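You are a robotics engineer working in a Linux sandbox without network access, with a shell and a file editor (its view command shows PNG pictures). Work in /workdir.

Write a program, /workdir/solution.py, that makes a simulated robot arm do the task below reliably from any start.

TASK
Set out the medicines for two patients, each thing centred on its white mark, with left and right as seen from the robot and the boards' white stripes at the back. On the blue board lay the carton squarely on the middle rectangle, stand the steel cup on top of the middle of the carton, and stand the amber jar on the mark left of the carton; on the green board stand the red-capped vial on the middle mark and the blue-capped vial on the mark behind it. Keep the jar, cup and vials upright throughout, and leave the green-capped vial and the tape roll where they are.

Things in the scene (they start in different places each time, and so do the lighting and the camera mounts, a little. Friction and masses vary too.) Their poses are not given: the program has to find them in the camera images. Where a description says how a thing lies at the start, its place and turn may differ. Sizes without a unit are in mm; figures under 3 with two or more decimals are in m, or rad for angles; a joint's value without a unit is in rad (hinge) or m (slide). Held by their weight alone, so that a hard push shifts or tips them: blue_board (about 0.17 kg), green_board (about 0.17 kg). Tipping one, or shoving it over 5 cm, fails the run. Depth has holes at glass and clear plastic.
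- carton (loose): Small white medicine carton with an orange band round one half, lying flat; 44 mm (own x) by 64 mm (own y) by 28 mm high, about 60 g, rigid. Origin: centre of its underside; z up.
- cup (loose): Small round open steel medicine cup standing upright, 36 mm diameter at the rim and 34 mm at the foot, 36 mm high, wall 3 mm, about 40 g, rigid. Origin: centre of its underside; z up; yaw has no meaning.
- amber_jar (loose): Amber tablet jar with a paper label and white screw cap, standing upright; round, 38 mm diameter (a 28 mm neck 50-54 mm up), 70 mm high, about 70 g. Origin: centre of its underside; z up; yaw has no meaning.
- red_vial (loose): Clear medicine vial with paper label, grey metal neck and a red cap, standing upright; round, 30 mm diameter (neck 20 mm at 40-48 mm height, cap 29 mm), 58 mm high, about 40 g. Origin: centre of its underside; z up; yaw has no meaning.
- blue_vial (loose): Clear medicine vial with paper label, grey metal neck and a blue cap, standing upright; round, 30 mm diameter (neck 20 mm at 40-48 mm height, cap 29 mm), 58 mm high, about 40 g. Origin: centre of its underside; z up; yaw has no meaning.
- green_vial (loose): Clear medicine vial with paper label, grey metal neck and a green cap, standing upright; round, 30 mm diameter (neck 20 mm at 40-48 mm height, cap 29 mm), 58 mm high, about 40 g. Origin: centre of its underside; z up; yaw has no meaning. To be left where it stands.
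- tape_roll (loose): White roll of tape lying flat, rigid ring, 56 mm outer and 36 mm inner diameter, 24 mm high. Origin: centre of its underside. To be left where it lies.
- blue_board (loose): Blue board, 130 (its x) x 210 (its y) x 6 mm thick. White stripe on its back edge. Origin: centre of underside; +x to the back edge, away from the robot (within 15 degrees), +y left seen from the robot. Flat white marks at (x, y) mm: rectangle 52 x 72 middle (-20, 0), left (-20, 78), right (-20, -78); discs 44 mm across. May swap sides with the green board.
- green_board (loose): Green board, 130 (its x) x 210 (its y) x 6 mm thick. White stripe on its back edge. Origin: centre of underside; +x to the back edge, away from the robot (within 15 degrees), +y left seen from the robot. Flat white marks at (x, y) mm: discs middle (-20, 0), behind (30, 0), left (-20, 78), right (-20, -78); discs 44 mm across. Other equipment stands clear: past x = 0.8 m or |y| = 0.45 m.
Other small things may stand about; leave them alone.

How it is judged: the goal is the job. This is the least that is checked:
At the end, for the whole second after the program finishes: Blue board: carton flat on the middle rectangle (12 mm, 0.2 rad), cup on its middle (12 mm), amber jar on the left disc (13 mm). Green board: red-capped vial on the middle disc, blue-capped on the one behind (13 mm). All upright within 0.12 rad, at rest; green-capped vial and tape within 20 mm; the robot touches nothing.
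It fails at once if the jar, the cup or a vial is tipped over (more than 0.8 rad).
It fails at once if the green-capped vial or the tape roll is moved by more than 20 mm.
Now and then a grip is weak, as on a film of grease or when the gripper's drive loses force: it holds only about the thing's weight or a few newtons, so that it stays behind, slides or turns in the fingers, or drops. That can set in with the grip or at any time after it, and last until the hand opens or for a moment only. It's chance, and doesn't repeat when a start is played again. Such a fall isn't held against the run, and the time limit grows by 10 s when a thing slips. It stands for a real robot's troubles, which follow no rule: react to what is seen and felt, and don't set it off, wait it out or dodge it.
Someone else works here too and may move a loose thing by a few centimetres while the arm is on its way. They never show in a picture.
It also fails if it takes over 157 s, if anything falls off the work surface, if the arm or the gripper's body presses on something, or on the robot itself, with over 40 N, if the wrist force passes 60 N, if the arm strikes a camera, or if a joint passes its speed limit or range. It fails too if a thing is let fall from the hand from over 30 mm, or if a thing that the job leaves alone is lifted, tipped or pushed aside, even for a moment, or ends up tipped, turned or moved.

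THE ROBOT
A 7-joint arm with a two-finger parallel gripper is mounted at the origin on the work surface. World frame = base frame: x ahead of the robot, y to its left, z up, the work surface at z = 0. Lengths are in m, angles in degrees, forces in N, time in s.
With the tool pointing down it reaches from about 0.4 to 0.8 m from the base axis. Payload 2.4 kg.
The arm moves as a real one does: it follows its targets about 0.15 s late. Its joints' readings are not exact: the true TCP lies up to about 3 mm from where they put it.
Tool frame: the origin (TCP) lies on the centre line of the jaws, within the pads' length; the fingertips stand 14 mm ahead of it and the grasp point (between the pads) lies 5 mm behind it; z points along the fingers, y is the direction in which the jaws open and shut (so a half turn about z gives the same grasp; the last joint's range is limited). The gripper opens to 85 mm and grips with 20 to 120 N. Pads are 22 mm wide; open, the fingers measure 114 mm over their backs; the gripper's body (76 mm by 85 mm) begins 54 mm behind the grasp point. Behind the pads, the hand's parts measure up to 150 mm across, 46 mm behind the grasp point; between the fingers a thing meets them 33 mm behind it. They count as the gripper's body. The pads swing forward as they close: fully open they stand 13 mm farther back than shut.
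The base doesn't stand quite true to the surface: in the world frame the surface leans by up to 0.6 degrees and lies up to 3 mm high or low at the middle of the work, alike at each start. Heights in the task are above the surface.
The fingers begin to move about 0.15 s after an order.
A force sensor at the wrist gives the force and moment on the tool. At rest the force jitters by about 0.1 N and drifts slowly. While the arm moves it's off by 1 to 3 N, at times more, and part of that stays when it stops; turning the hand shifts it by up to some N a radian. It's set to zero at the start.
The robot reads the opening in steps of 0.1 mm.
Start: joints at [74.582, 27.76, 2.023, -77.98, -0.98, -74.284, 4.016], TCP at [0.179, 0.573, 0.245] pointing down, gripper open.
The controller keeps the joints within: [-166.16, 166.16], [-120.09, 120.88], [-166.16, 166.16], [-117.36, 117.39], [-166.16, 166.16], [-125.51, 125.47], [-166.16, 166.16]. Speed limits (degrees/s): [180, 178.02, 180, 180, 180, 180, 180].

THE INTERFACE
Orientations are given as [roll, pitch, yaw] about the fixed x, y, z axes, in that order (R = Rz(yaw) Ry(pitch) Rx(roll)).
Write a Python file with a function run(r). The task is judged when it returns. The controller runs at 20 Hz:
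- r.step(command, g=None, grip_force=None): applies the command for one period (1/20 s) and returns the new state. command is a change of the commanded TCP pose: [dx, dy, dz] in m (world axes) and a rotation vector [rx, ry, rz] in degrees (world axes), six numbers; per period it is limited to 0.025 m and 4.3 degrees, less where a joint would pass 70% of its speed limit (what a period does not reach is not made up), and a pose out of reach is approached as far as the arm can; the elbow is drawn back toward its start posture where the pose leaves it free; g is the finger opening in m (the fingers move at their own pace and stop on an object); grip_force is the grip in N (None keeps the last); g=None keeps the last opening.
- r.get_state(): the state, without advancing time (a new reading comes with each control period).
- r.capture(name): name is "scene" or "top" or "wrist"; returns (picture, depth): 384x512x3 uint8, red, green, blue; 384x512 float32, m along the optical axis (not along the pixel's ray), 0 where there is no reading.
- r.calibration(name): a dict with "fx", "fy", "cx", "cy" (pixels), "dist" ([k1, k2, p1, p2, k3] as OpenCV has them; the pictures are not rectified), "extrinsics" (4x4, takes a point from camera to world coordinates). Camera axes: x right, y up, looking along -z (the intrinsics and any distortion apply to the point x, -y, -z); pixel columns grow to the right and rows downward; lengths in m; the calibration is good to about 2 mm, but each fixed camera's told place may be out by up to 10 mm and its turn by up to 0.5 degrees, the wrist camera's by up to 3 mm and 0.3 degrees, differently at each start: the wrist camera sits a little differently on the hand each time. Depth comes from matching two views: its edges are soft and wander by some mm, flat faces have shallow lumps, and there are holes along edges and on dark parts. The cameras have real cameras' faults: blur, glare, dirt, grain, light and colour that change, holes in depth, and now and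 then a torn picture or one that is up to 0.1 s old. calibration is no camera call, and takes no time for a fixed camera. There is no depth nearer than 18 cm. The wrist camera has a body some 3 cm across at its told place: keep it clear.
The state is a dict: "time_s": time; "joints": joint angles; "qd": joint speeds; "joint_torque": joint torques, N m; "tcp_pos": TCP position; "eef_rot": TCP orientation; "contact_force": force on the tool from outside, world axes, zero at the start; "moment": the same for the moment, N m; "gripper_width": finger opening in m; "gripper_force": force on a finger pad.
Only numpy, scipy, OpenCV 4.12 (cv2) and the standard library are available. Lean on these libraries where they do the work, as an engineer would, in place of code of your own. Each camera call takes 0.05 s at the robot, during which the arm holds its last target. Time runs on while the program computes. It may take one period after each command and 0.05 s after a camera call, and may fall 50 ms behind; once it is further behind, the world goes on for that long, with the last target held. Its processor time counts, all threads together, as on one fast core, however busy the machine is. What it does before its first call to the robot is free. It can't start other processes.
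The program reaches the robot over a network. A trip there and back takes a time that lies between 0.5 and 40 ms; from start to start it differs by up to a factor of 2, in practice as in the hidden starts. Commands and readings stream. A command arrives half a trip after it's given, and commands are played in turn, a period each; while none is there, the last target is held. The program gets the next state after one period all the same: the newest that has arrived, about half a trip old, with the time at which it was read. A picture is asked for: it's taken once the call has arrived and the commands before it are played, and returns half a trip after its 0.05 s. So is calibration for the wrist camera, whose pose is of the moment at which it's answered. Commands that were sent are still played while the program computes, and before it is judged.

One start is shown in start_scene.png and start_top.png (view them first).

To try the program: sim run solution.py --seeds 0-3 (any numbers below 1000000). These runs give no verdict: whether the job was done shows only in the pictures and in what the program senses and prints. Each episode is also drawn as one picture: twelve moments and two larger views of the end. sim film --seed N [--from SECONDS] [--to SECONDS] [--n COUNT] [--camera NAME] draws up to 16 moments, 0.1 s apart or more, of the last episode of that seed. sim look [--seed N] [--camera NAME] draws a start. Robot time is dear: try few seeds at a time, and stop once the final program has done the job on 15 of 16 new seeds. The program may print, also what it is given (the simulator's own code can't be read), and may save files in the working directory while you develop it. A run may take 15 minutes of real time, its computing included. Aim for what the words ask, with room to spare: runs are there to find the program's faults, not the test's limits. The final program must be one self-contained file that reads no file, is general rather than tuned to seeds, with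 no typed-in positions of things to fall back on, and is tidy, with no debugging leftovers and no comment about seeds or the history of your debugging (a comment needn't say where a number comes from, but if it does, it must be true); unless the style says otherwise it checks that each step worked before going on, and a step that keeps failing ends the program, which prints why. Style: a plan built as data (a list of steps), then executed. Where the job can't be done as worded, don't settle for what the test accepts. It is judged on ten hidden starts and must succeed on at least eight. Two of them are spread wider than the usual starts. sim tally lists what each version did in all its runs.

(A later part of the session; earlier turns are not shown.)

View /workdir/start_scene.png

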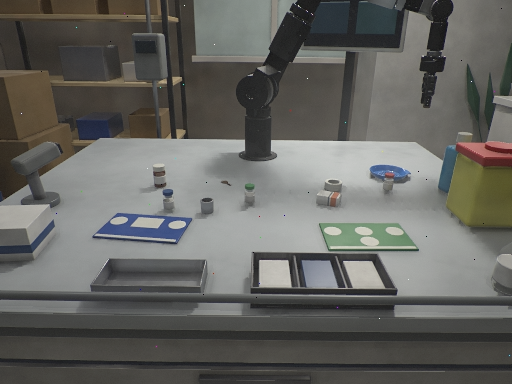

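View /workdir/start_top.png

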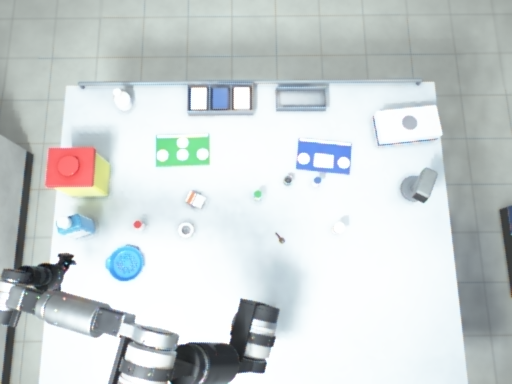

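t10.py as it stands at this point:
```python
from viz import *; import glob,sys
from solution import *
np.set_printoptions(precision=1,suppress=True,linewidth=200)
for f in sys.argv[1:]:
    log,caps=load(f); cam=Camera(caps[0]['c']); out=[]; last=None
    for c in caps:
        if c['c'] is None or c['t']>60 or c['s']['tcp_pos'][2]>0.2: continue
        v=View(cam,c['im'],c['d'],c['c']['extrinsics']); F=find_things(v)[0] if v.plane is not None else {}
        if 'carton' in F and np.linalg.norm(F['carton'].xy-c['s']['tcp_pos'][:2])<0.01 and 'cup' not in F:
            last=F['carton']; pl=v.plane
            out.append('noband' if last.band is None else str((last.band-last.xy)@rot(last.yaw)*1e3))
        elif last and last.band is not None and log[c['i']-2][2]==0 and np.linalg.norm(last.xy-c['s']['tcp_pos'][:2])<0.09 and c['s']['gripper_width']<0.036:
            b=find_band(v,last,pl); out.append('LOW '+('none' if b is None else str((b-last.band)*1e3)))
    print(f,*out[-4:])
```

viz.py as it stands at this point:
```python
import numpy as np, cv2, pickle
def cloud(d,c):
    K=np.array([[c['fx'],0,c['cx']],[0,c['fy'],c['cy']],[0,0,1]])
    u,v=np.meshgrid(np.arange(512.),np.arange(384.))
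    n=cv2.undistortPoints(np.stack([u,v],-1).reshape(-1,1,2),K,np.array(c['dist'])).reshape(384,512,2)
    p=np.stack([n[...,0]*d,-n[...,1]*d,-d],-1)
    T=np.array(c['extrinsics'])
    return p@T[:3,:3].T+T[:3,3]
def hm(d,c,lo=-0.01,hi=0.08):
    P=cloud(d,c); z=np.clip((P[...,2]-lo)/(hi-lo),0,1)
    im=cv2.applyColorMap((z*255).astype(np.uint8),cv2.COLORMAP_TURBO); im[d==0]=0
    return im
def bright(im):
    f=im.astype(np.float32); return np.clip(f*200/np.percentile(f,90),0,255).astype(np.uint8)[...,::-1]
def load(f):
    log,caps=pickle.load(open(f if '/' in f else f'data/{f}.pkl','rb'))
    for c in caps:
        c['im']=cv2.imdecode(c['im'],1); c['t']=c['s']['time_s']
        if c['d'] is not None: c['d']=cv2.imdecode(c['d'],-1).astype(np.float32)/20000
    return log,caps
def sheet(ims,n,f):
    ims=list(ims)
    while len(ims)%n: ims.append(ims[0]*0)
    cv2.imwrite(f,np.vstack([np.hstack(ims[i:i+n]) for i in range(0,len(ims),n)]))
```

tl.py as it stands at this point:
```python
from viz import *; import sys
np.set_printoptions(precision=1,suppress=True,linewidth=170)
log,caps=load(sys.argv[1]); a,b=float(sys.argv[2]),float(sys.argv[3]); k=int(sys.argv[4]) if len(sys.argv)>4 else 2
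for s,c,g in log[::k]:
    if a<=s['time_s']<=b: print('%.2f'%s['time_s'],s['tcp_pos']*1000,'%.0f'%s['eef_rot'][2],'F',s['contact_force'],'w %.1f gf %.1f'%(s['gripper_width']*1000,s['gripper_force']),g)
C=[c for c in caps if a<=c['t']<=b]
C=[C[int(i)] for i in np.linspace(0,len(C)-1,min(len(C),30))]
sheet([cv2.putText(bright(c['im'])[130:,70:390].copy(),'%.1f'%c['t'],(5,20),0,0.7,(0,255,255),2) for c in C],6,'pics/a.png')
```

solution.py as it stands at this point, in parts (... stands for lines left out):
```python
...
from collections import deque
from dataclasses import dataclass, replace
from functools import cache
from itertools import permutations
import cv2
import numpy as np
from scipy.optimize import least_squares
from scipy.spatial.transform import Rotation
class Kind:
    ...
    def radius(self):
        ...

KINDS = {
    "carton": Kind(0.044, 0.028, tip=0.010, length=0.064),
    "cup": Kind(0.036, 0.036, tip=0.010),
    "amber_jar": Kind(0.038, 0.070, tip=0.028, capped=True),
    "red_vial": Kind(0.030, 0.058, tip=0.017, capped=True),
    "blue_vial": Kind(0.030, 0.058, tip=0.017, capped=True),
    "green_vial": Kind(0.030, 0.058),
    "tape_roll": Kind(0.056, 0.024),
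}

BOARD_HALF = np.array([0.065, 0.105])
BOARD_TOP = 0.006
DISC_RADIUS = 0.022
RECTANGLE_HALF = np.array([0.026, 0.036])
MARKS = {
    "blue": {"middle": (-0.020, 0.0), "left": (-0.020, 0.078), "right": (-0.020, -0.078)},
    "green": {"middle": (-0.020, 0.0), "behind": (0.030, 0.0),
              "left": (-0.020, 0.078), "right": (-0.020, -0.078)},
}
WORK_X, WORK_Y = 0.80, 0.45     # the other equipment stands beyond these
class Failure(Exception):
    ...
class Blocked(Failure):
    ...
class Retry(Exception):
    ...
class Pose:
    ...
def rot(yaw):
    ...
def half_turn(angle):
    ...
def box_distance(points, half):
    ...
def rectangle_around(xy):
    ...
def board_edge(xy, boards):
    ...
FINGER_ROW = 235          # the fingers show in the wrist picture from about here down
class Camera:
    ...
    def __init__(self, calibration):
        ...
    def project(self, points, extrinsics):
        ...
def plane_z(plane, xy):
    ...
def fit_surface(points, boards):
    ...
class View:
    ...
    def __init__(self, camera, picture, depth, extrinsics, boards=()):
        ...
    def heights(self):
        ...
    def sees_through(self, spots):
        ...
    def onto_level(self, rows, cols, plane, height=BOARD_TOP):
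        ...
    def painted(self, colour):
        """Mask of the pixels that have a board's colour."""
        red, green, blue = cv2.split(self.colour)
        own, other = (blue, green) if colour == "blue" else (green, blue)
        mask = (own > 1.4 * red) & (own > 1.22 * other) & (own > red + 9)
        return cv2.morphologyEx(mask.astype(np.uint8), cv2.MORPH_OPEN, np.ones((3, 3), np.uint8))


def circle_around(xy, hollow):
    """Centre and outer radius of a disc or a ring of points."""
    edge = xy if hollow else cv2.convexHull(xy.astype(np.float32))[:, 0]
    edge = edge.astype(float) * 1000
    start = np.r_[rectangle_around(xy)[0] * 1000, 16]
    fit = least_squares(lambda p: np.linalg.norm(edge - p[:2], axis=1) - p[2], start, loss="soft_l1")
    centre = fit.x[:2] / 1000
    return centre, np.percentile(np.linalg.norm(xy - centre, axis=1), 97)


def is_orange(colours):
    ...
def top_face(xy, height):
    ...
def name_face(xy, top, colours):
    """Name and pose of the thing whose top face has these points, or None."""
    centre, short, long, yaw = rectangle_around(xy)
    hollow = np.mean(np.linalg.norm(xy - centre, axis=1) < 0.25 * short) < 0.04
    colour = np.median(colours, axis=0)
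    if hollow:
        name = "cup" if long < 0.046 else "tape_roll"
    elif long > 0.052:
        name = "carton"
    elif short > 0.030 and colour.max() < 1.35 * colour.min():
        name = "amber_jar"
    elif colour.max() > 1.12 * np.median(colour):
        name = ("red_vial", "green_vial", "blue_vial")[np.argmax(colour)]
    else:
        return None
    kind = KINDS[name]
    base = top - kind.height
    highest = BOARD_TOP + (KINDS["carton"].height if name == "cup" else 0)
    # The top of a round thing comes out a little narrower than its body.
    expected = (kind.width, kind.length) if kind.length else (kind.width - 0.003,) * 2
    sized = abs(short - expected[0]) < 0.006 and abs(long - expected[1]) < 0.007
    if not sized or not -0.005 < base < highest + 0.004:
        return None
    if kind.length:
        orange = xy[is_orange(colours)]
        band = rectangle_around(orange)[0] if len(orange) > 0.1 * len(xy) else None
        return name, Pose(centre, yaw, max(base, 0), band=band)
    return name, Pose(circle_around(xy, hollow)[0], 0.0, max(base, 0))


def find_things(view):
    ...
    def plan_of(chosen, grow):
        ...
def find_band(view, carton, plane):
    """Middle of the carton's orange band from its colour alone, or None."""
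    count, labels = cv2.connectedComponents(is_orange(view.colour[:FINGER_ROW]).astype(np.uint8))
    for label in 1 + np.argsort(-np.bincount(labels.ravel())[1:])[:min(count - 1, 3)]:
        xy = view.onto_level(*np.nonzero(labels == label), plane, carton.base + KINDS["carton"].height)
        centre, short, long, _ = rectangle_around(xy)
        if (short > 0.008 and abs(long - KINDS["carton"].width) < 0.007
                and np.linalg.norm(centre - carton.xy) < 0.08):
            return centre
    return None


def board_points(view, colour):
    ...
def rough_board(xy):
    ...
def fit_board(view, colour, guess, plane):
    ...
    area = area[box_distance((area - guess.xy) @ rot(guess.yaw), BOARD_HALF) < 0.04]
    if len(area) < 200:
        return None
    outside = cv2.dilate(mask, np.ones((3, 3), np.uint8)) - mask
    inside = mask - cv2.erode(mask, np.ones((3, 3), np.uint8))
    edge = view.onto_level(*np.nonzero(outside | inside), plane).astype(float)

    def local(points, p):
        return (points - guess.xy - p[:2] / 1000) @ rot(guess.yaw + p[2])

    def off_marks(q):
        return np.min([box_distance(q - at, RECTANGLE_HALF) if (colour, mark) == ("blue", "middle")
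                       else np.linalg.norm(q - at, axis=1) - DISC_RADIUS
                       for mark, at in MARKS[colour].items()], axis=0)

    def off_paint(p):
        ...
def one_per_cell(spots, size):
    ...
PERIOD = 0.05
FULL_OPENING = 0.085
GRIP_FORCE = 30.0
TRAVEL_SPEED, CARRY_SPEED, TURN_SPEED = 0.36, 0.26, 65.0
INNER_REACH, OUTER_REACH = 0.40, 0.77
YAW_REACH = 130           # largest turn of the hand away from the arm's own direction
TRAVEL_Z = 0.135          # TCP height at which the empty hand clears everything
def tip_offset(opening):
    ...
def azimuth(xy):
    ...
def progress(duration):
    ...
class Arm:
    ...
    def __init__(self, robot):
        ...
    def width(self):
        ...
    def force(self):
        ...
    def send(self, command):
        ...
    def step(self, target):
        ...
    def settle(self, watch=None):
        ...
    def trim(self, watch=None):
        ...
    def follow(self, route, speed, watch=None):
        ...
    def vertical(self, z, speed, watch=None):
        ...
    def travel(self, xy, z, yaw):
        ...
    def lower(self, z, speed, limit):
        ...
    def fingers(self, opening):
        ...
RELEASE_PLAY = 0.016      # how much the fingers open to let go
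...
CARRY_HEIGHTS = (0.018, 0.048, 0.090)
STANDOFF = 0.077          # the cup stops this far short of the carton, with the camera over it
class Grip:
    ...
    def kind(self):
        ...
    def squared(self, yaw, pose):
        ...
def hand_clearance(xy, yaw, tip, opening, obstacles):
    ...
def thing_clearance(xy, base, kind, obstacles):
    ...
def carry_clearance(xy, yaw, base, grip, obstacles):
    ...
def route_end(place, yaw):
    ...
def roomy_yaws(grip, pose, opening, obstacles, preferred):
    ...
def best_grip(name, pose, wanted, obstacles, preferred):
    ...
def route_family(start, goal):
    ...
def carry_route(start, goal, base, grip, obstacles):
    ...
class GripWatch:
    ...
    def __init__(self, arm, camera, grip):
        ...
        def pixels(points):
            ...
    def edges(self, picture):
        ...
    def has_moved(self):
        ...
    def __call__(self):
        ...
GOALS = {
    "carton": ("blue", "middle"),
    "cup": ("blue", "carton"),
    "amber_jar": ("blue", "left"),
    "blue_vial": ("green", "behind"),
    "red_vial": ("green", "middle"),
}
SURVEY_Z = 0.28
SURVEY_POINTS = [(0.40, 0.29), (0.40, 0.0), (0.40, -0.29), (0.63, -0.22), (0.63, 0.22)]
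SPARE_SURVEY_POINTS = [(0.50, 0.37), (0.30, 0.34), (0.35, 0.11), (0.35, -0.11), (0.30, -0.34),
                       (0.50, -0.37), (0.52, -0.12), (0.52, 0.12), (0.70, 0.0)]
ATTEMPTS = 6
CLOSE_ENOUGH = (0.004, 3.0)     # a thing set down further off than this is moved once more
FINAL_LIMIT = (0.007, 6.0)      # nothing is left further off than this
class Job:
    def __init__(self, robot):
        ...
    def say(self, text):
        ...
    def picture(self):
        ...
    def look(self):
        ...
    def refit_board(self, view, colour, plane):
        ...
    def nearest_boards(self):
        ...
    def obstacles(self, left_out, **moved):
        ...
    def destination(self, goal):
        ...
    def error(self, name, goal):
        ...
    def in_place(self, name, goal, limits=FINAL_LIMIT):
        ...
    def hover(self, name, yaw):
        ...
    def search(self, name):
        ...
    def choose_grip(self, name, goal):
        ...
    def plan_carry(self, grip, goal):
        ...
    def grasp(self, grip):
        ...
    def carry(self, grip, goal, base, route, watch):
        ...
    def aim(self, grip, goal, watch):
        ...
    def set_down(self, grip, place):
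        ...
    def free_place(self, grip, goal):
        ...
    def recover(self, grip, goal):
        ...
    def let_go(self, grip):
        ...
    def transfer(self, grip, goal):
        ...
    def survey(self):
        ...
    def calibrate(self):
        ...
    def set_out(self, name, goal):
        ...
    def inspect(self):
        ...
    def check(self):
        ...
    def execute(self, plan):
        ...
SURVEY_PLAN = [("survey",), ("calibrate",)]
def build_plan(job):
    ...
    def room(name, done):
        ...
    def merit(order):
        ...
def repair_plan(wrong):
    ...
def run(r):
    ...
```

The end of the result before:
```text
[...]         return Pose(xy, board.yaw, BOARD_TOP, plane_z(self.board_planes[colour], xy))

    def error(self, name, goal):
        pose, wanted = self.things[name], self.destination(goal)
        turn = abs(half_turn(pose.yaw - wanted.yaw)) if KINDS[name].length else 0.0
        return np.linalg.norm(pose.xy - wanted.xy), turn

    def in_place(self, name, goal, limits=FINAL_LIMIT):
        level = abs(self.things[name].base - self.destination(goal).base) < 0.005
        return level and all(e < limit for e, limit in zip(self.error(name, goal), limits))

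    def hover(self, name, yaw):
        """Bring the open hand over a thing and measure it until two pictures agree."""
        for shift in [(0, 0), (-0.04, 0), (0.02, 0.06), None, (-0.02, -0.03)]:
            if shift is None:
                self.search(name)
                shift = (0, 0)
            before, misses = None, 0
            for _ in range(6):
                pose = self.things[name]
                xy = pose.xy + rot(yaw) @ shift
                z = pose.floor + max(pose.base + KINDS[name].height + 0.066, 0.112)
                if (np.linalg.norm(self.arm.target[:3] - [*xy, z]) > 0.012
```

```bash
cd /workdir; python3 - <<'E'
s=open('part1.py').read()
s=s.replace("seed","peak")
s=s.replace('''def circle_around(xy, hollow):
    """Centre and outer radius of a disc or a ring of points."""''','''def circle_centre(xy, hollow):
    """Centre of a disc or a ring of points."""''')
s=s.replace('''    centre = fit.x[:2] / 1000
    return centre, np.percentile(np.linalg.norm(xy - centre, axis=1), 97)
''','''    return fit.x[:2] / 1000
''').replace("circle_around(xy, hollow)[0]","circle_centre(xy, hollow)")
s=s.replace('''    count, labels = cv2.connectedComponents(is_orange(view.colour[:FINGER_ROW]).astype(np.uint8))
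''','''    labels = cv2.connectedComponents(is_orange(view.colour[:FINGER_ROW]).astype(np.uint8))[1]
''').replace("[:min(count - 1, 3)]","[:3]")
s=s.replace('''    def local(points, p):
''','''    def local(points, p):
        """The points in the board's frame, with the guess corrected by p (mm, mm, degrees)."""
''')
s=s.replace('''Kind(0.030, 0.058),''','''Kind(0.030, 0.058, capped=True),''')
open('part1.py','w').write(s)
E
cat part1.py part2.py > solution.py; grep -n -i "seed\|debug" solution.py; python3 t10.py data/r1738498.pkl; sim run solution.py --seeds 100-103 | grep -v "picking up\|: in place, "
```

```text
data/r1738498.pkl [ 0.2 18. ] [ 0.2 18.2] [-0.2 17.6] [-0.2 17.8]
seed 100: ran (95.52 s, 0.61 s of it while the program computed)
  peaks (forces smoothed over 0.04 s; joint_speed as a share of its limit): {'wrist_N': 12.24, 'joint_speed': 0.39}
  printed:
      12.7 s  the camera's told place is out by [-1.6 -0.3] mm
      77.9 s  red_vial: it is down, but the grip was too slack to feel it
      79.5 s  red_vial: the grip went weak
      94.1 s  all in place: carton 1.4 mm, cup 2.0 mm, amber_jar 1.1 mm, blue_vial 0.5 mm, red_vial 1.1 mm; carton turned 1.0 degrees
seed 101: ran (84.03 s, 0.53 s of it while the program computed)
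  peaks (forces smoothed over 0.04 s; joint_speed as a share of its limit): {'wrist_N': 18.61, 'joint_speed': 0.33}
  printed:
      12.7 s  the camera's told place is out by [-1.3 -0.9] mm
      82.6 s  all in place: carton 1.5 mm, cup 1.2 mm, amber_jar 1.4 mm, blue_vial 0.9 mm, red_vial 1.0 mm; carton turned 0.6 degrees
seed 102: ran (98.17 s, 1.43 s of it while the program computed)
  peaks (forces smoothed over 0.04 s; joint_speed as a share of its limit): {'wrist_N': 15.3, 'joint_speed': 0.35}; upsets: ['carton was moved 26 mm at 13.0 s']
  printed:
      12.5 s  the camera's told place is out by [ 1.3 -0.2] mm
      69.1 s  blue_vial: the grip went weak
      96.8 s  all in place: carton 0.5 mm, cup 0.9 mm, amber_jar 1.6 mm, blue_vial 0.9 mm, red_vial 0.8 mm; carton turned 0.7 degrees
seed 103: ran (85.21 s, 0.51 s of it while the program computed)
  peaks (forces smoothed over 0.04 s; joint_speed as a share of its limit): {'wrist_N': 18.53, 'joint_speed': 0.43}; upsets: ['carton was moved 18 mm at 13.2 s']
  printed:
      12.6 s  the camera's told place is out by [-1.2 -2. ] mm
      25.5 s  carton: it is down, but the grip was too slack to feel it
      83.8 s  all in place: carton 1.1 mm, cup 1.3 mm, amber_jar 1.0 mm, blue_vial 0.3 mm, red_vial 0.9 mm; carton turned 1.4 degrees
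seed 100 drawn, picture: /workdir/pics/film_36_100.png
seed 101 drawn, picture: /workdir/pics/film_36_101.png
seed 102 drawn, picture: /workdir/pics/film_36_102.png
seed 103 drawn, picture: /workdir/pics/film_36_103.png
4 run
```

```bash
cd /workdir; sim run solution.py --seeds 104-109 > o3.txt; grep -v "picking up.* 18 mm high\|: in place, \|told place\|printed" o3.txt
```

```text
seed 104: ran (93.22 s, 2.02 s of it while the program computed)
  peaks (forces smoothed over 0.04 s; joint_speed as a share of its limit): {'wrist_N': 12.42, 'joint_speed': 0.32}
      91.8 s  all in place: carton 0.6 mm, cup 1.8 mm, amber_jar 1.9 mm, blue_vial 1.0 mm, red_vial 1.1 mm; carton turned 0.5 degrees
seed 105: ran (90.23 s, 0.93 s of it while the program computed)
  peaks (forces smoothed over 0.04 s; joint_speed as a share of its limit): {'wrist_N': 13.45, 'joint_speed': 0.38}; upsets: ['carton was moved 29 mm at 13.7 s']
      15.0 s  carton: picking up with 4 mm of room, to be carried 90 mm high
      88.8 s  all in place: carton 0.5 mm, cup 0.6 mm, amber_jar 0.9 mm, blue_vial 0.6 mm, red_vial 0.5 mm; carton turned 0.1 degrees
seed 106: ran (99.54 s, 0.71 s of it while the program computed)
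  peaks (forces smoothed over 0.04 s; joint_speed as a share of its limit): {'wrist_N': 15.49, 'joint_speed': 0.32}
      98.1 s  all in place: carton 1.3 mm, cup 0.9 mm, amber_jar 1.7 mm, blue_vial 0.7 mm, red_vial 1.4 mm; carton turned 0.9 degrees
seed 107: ran (114.34 s, 0.6 s of it while the program computed)
  peaks (forces smoothed over 0.04 s; joint_speed as a share of its limit): {'wrist_N': 13.04, 'joint_speed': 0.33}
      95.9 s  red_vial: it is down, but the grip was too slack to feel it
      97.5 s  red_vial: the grip went weak
     112.9 s  all in place: carton 0.8 mm, cup 1.2 mm, amber_jar 1.4 mm, blue_vial 0.9 mm, red_vial 0.1 mm; carton turned 1.7 degrees
seed 108: ran (94.86 s, 0.89 s of it while the program computed)
  peaks (forces smoothed over 0.04 s; joint_speed as a share of its limit): {'wrist_N': 12.99, 'joint_speed': 0.32}; upsets: ['carton was moved 27 mm at 14.3 s']
      93.4 s  all in place: carton 0.3 mm, cup 1.4 mm, amber_jar 1.2 mm, blue_vial 0.8 mm, red_vial 1.1 mm; carton turned 0.7 degrees
seed 109: ran (101.01 s, 1.45 s of it while the program computed)
  peaks (forces smoothed over 0.04 s; joint_speed as a share of its limit): {'wrist_N': 13.31, 'joint_speed': 0.34}
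      52.0 s  amber_jar: it is down, but the grip was too slack to feel it
      53.6 s  amber_jar: the grip went weak
      84.3 s  red_vial: it is down, but the grip was too slack to feel it
      85.9 s  red_vial: the grip went weak
      99.6 s  all in place: carton 0.6 mm, cup 1.7 mm, amber_jar 2.4 mm, blue_vial 0.9 mm, red_vial 1.0 mm; carton turned 0.9 degrees
seed 104 drawn, picture: /workdir/pics/film_42_104.png
seed 105 drawn, picture: /workdir/pics/film_42_105.png
seed 106 drawn, picture: /workdir/pics/film_42_106.png
seed 107 drawn, picture: /workdir/pics/film_42_107.png
seed 108 drawn, picture: /workdir/pics/film_42_108.png
seed 109 drawn, picture: /workdir/pics/film_42_109.png
6 run
```

```bash
cd /workdir; sim film --seed 105 --from 14.6 --to 22 --n 12 --camera wrist; sim run solution.py --seeds 110-115 > o4.txt; grep -v "picking up.* 18 mm high\|: in place, \|told place\|printed" o4.txt; ls -t pics | grep part
```

```text
picture: /workdir/pics/part_3_105.png
seed 110: ran (90.0 s, 0.59 s of it while the program computed)
  peaks (forces smoothed over 0.04 s; joint_speed as a share of its limit): {'wrist_N': 12.07, 'joint_speed': 0.37}
      88.6 s  all in place: carton 0.7 mm, cup 1.5 mm, amber_jar 1.6 mm, blue_vial 0.9 mm, red_vial 1.1 mm; carton turned 1.2 degrees
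seed 111: ran (104.66 s, 0.78 s of it while the program computed)
  peaks (forces smoothed over 0.04 s; joint_speed as a share of its limit): {'wrist_N': 12.82, 'joint_speed': 0.46}
      87.2 s  red_vial: it is down, but the grip was too slack to feel it
      88.8 s  red_vial: the grip went weak
     103.3 s  all in place: carton 0.5 mm, cup 0.8 mm, amber_jar 1.2 mm, blue_vial 1.2 mm, red_vial 1.9 mm; carton turned 0.0 degrees
seed 112: ran (95.11 s, 0.41 s of it while the program computed)
  peaks (forces smoothed over 0.04 s; joint_speed as a share of its limit): {'wrist_N': 14.35, 'joint_speed': 0.34}
      45.2 s  amber_jar: picking up with 27 mm of room, to be carried 48 mm high
      93.7 s  all in place: carton 0.3 mm, cup 0.6 mm, amber_jar 1.3 mm, blue_vial 0.5 mm, red_vial 1.5 mm; carton turned 0.1 degrees
seed 113: ran (89.82 s, 1.02 s of it while the program computed)
  peaks (forces smoothed over 0.04 s; joint_speed as a share of its limit): {'wrist_N': 13.31, 'joint_speed': 0.33}
      72.8 s  red_vial: it is down, but the grip was too slack to feel it
      74.4 s  red_vial: the grip went weak
      88.4 s  all in place: carton 0.4 mm, cup 4.3 mm, amber_jar 1.1 mm, blue_vial 0.3 mm, red_vial 1.2 mm; carton turned 0.1 degrees
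seed 114: ran (85.26 s, 0.65 s of it while the program computed)
  peaks (forces smoothed over 0.04 s; joint_speed as a share of its limit): {'wrist_N': 14.03, 'joint_speed': 0.38}
      83.8 s  all in place: carton 1.0 mm, cup 0.2 mm, amber_jar 1.7 mm, blue_vial 0.5 mm, red_vial 0.6 mm; carton turned 0.7 degrees
seed 115: ran (103.12 s, 1.5 s of it while the program computed)
  peaks (forces smoothed over 0.04 s; joint_speed as a share of its limit): {'wrist_N': 13.14, 'joint_speed': 0.34}
      51.6 s  amber_jar: it is down, but the grip was too slack to feel it
      53.1 s  amber_jar: the grip went weak
      62.4 s  amber_jar: the grip went weak
     101.7 s  all in place: carton 1.0 mm, cup 0.4 mm, amber_jar 1.8 mm, blue_vial 0.9 mm, red_vial 0.3 mm; carton turned 0.6 degrees
seed 110 drawn, picture: /workdir/pics/film_48_110.png
seed 111 drawn, picture: /workdir/pics/film_48_111.png
seed 112 drawn, picture: /workdir/pics/film_48_112.png
seed 113 drawn, picture: /workdir/pics/film_48_113.png
seed 114 drawn, picture: /workdir/pics/film_48_114.png
seed 115 drawn, picture: /workdir/pics/film_48_115.png
6 run
part_3_105.png
part_2_10.png
part_1_4.png
part_0_6.png
```

```bash
cd /workdir; python3 - <<'E'
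import cv2,glob,numpy as np
from viz import sheet
ims=[];sc=[]
for s in range(100,116):
    im=cv2.imread(glob.glob(f'pics/film_*_{s}.png')[0])
    t=np.hstack([cv2.resize(im[690:990,100:500],(267,200)),cv2.resize(im[760:1010,740:1090],(280,200))])
    ims.append(cv2.putText(t,str(s),(4,18),0,0.6,(0,255,255),2))
    a,b=im[85:150,50:260],im[535:600,950:1160]
    sc.append(cv2.putText(cv2.resize(np.vstack([a,b]),None,fx=2.4,fy=2.4,interpolation=cv2.INTER_CUBIC),str(s),(4,18),0,0.6,(0,255,255),2))
sheet(ims,4,'pics/a.png'); sheet(sc,4,'pics/b.png')
E
sim tally
```

View /workdir/pics/a.png

View /workdir/pics/b.png

View /workdir/pics/part_3_105.png

```text
versions 1-1: 1 runs
version 2, probe2.py: 4 runs, on seeds 1-4; peak wrist force 2 N, highest fall 0 mm, largest shift of a thing to be left alone 0 mm
version 3, dev.py: 2 runs, on seeds 1-2; peak wrist force 18 N, highest fall 0 mm, largest shift of a thing to be left alone 0 mm
version 4, dev.py: 4 runs, on seeds 3-6; peak wrist force 34 N, highest fall 1 mm, largest shift of a thing to be left alone 0 mm
version 5, dev.py: 4 runs, on seeds 6-9; peak wrist force 19 N, highest fall 0 mm, largest shift of a thing to be left alone 0 mm
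version 6, dev.py: 2 runs, on seeds 7-8; peak wrist force 17 N, highest fall 0 mm, largest shift of a thing to be left alone 0 mm
version 7, dev.py: 4 runs, on seeds 9-12; peak wrist force 15 N, highest fall 0 mm, largest shift of a thing to be left alone 0 mm
version 8, dev_mask.py: 4 runs, on seeds 13-16; peak wrist force 18 N, highest fall 0 mm, largest shift of a thing to be left alone 0 mm
version 9, dev_inj1.py: 2 runs, on seeds 4,16; peak wrist force 22 N, highest fall 14 mm, largest shift of a thing to be left alone 0 mm
version 10, dev_inj2.py: 1 runs, on seeds 4; peak wrist force 29 N, highest fall 1 mm, largest shift of a thing to be left alone 0 mm
version 11, dev_inj3.py: 2 runs, on seeds 10,15; peak wrist force 13 N, highest fall 37 mm, largest shift of a thing to be left alone 0 mm
version 12, dev_inj3.py: 2 runs, on seeds 10,15; peak wrist force 40 N, highest fall 11 mm, largest shift of a thing to be left alone 0 mm
version 13, solution.py as it stands: 16 runs, on seeds 100-115; peak wrist force 19 N, highest fall 0 mm, largest shift of a thing to be left alone 0 mm
```

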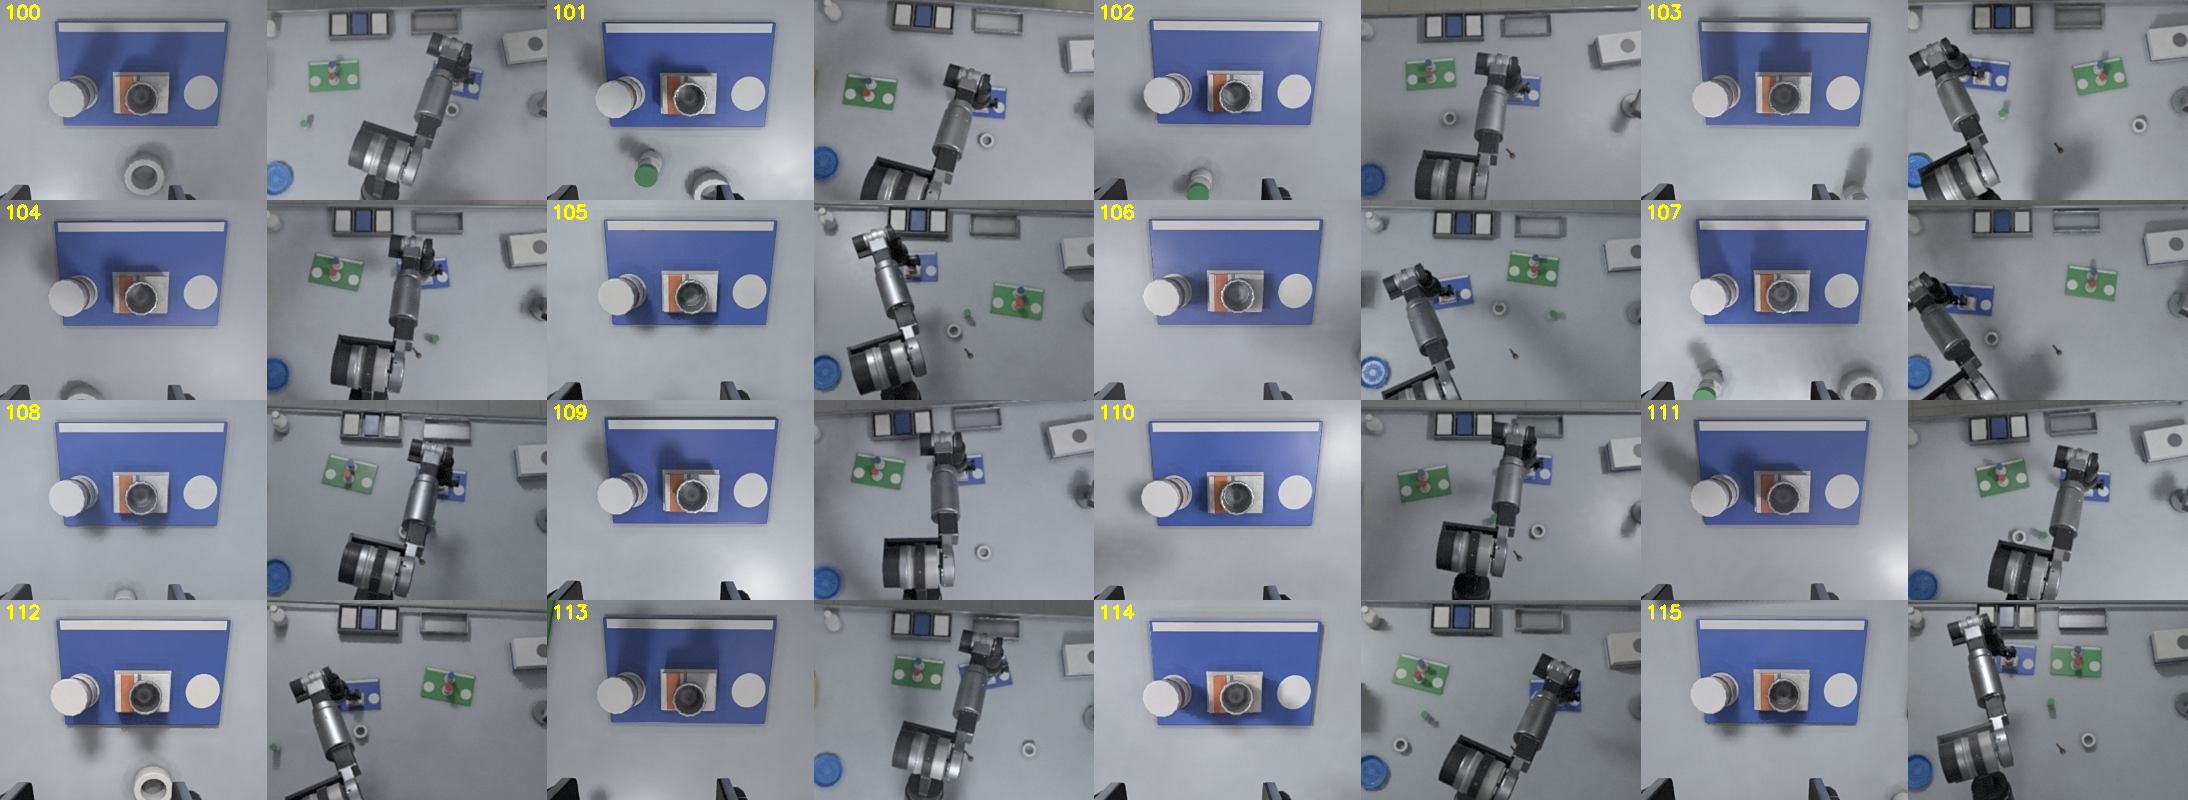

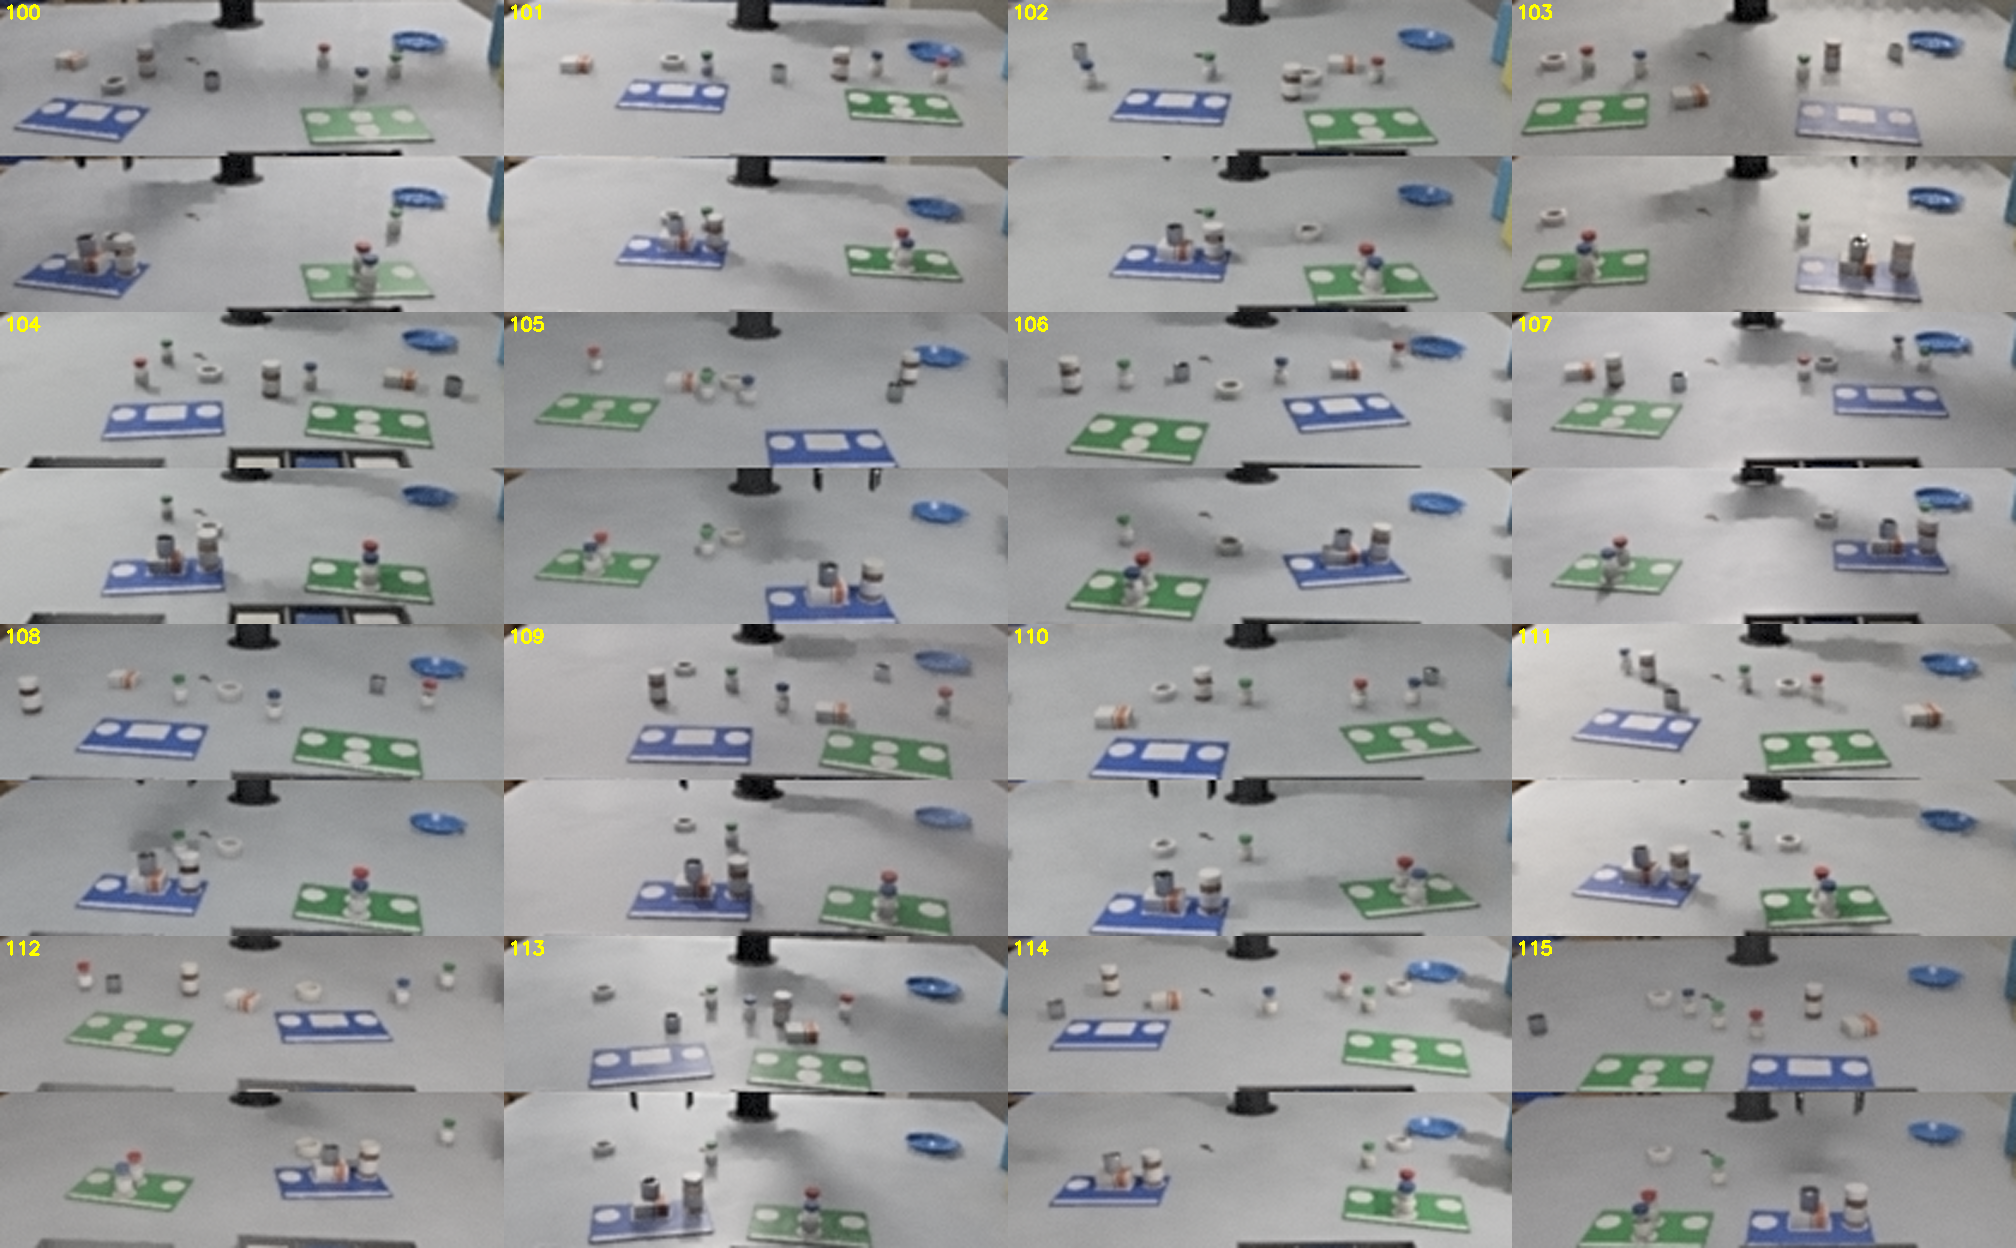

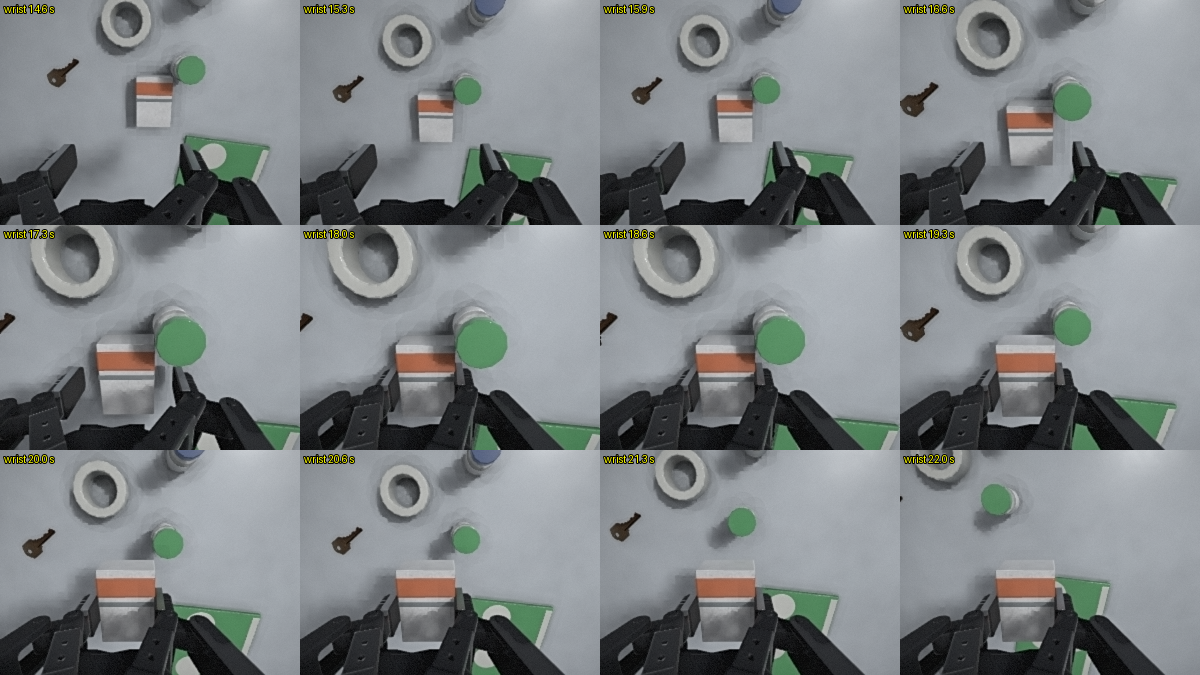

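```bash
cd /workdir; mkdir -p /tmp/dev && mv data part?.py dev*.py inj?.py rec*.py probe*.py t[0-9]*.py tl.py viz.py o?.txt /tmp/dev/; rm -rf __pycache__; ls; sim tally | tail -1
```

```text
pics
solution.py
start_scene.png
start_top.png
version 13, solution.py as it stands: 16 runs, on seeds 100-115; peak wrist force 19 N, highest fall 0 mm, largest shift of a thing to be left alone 0 mm
```

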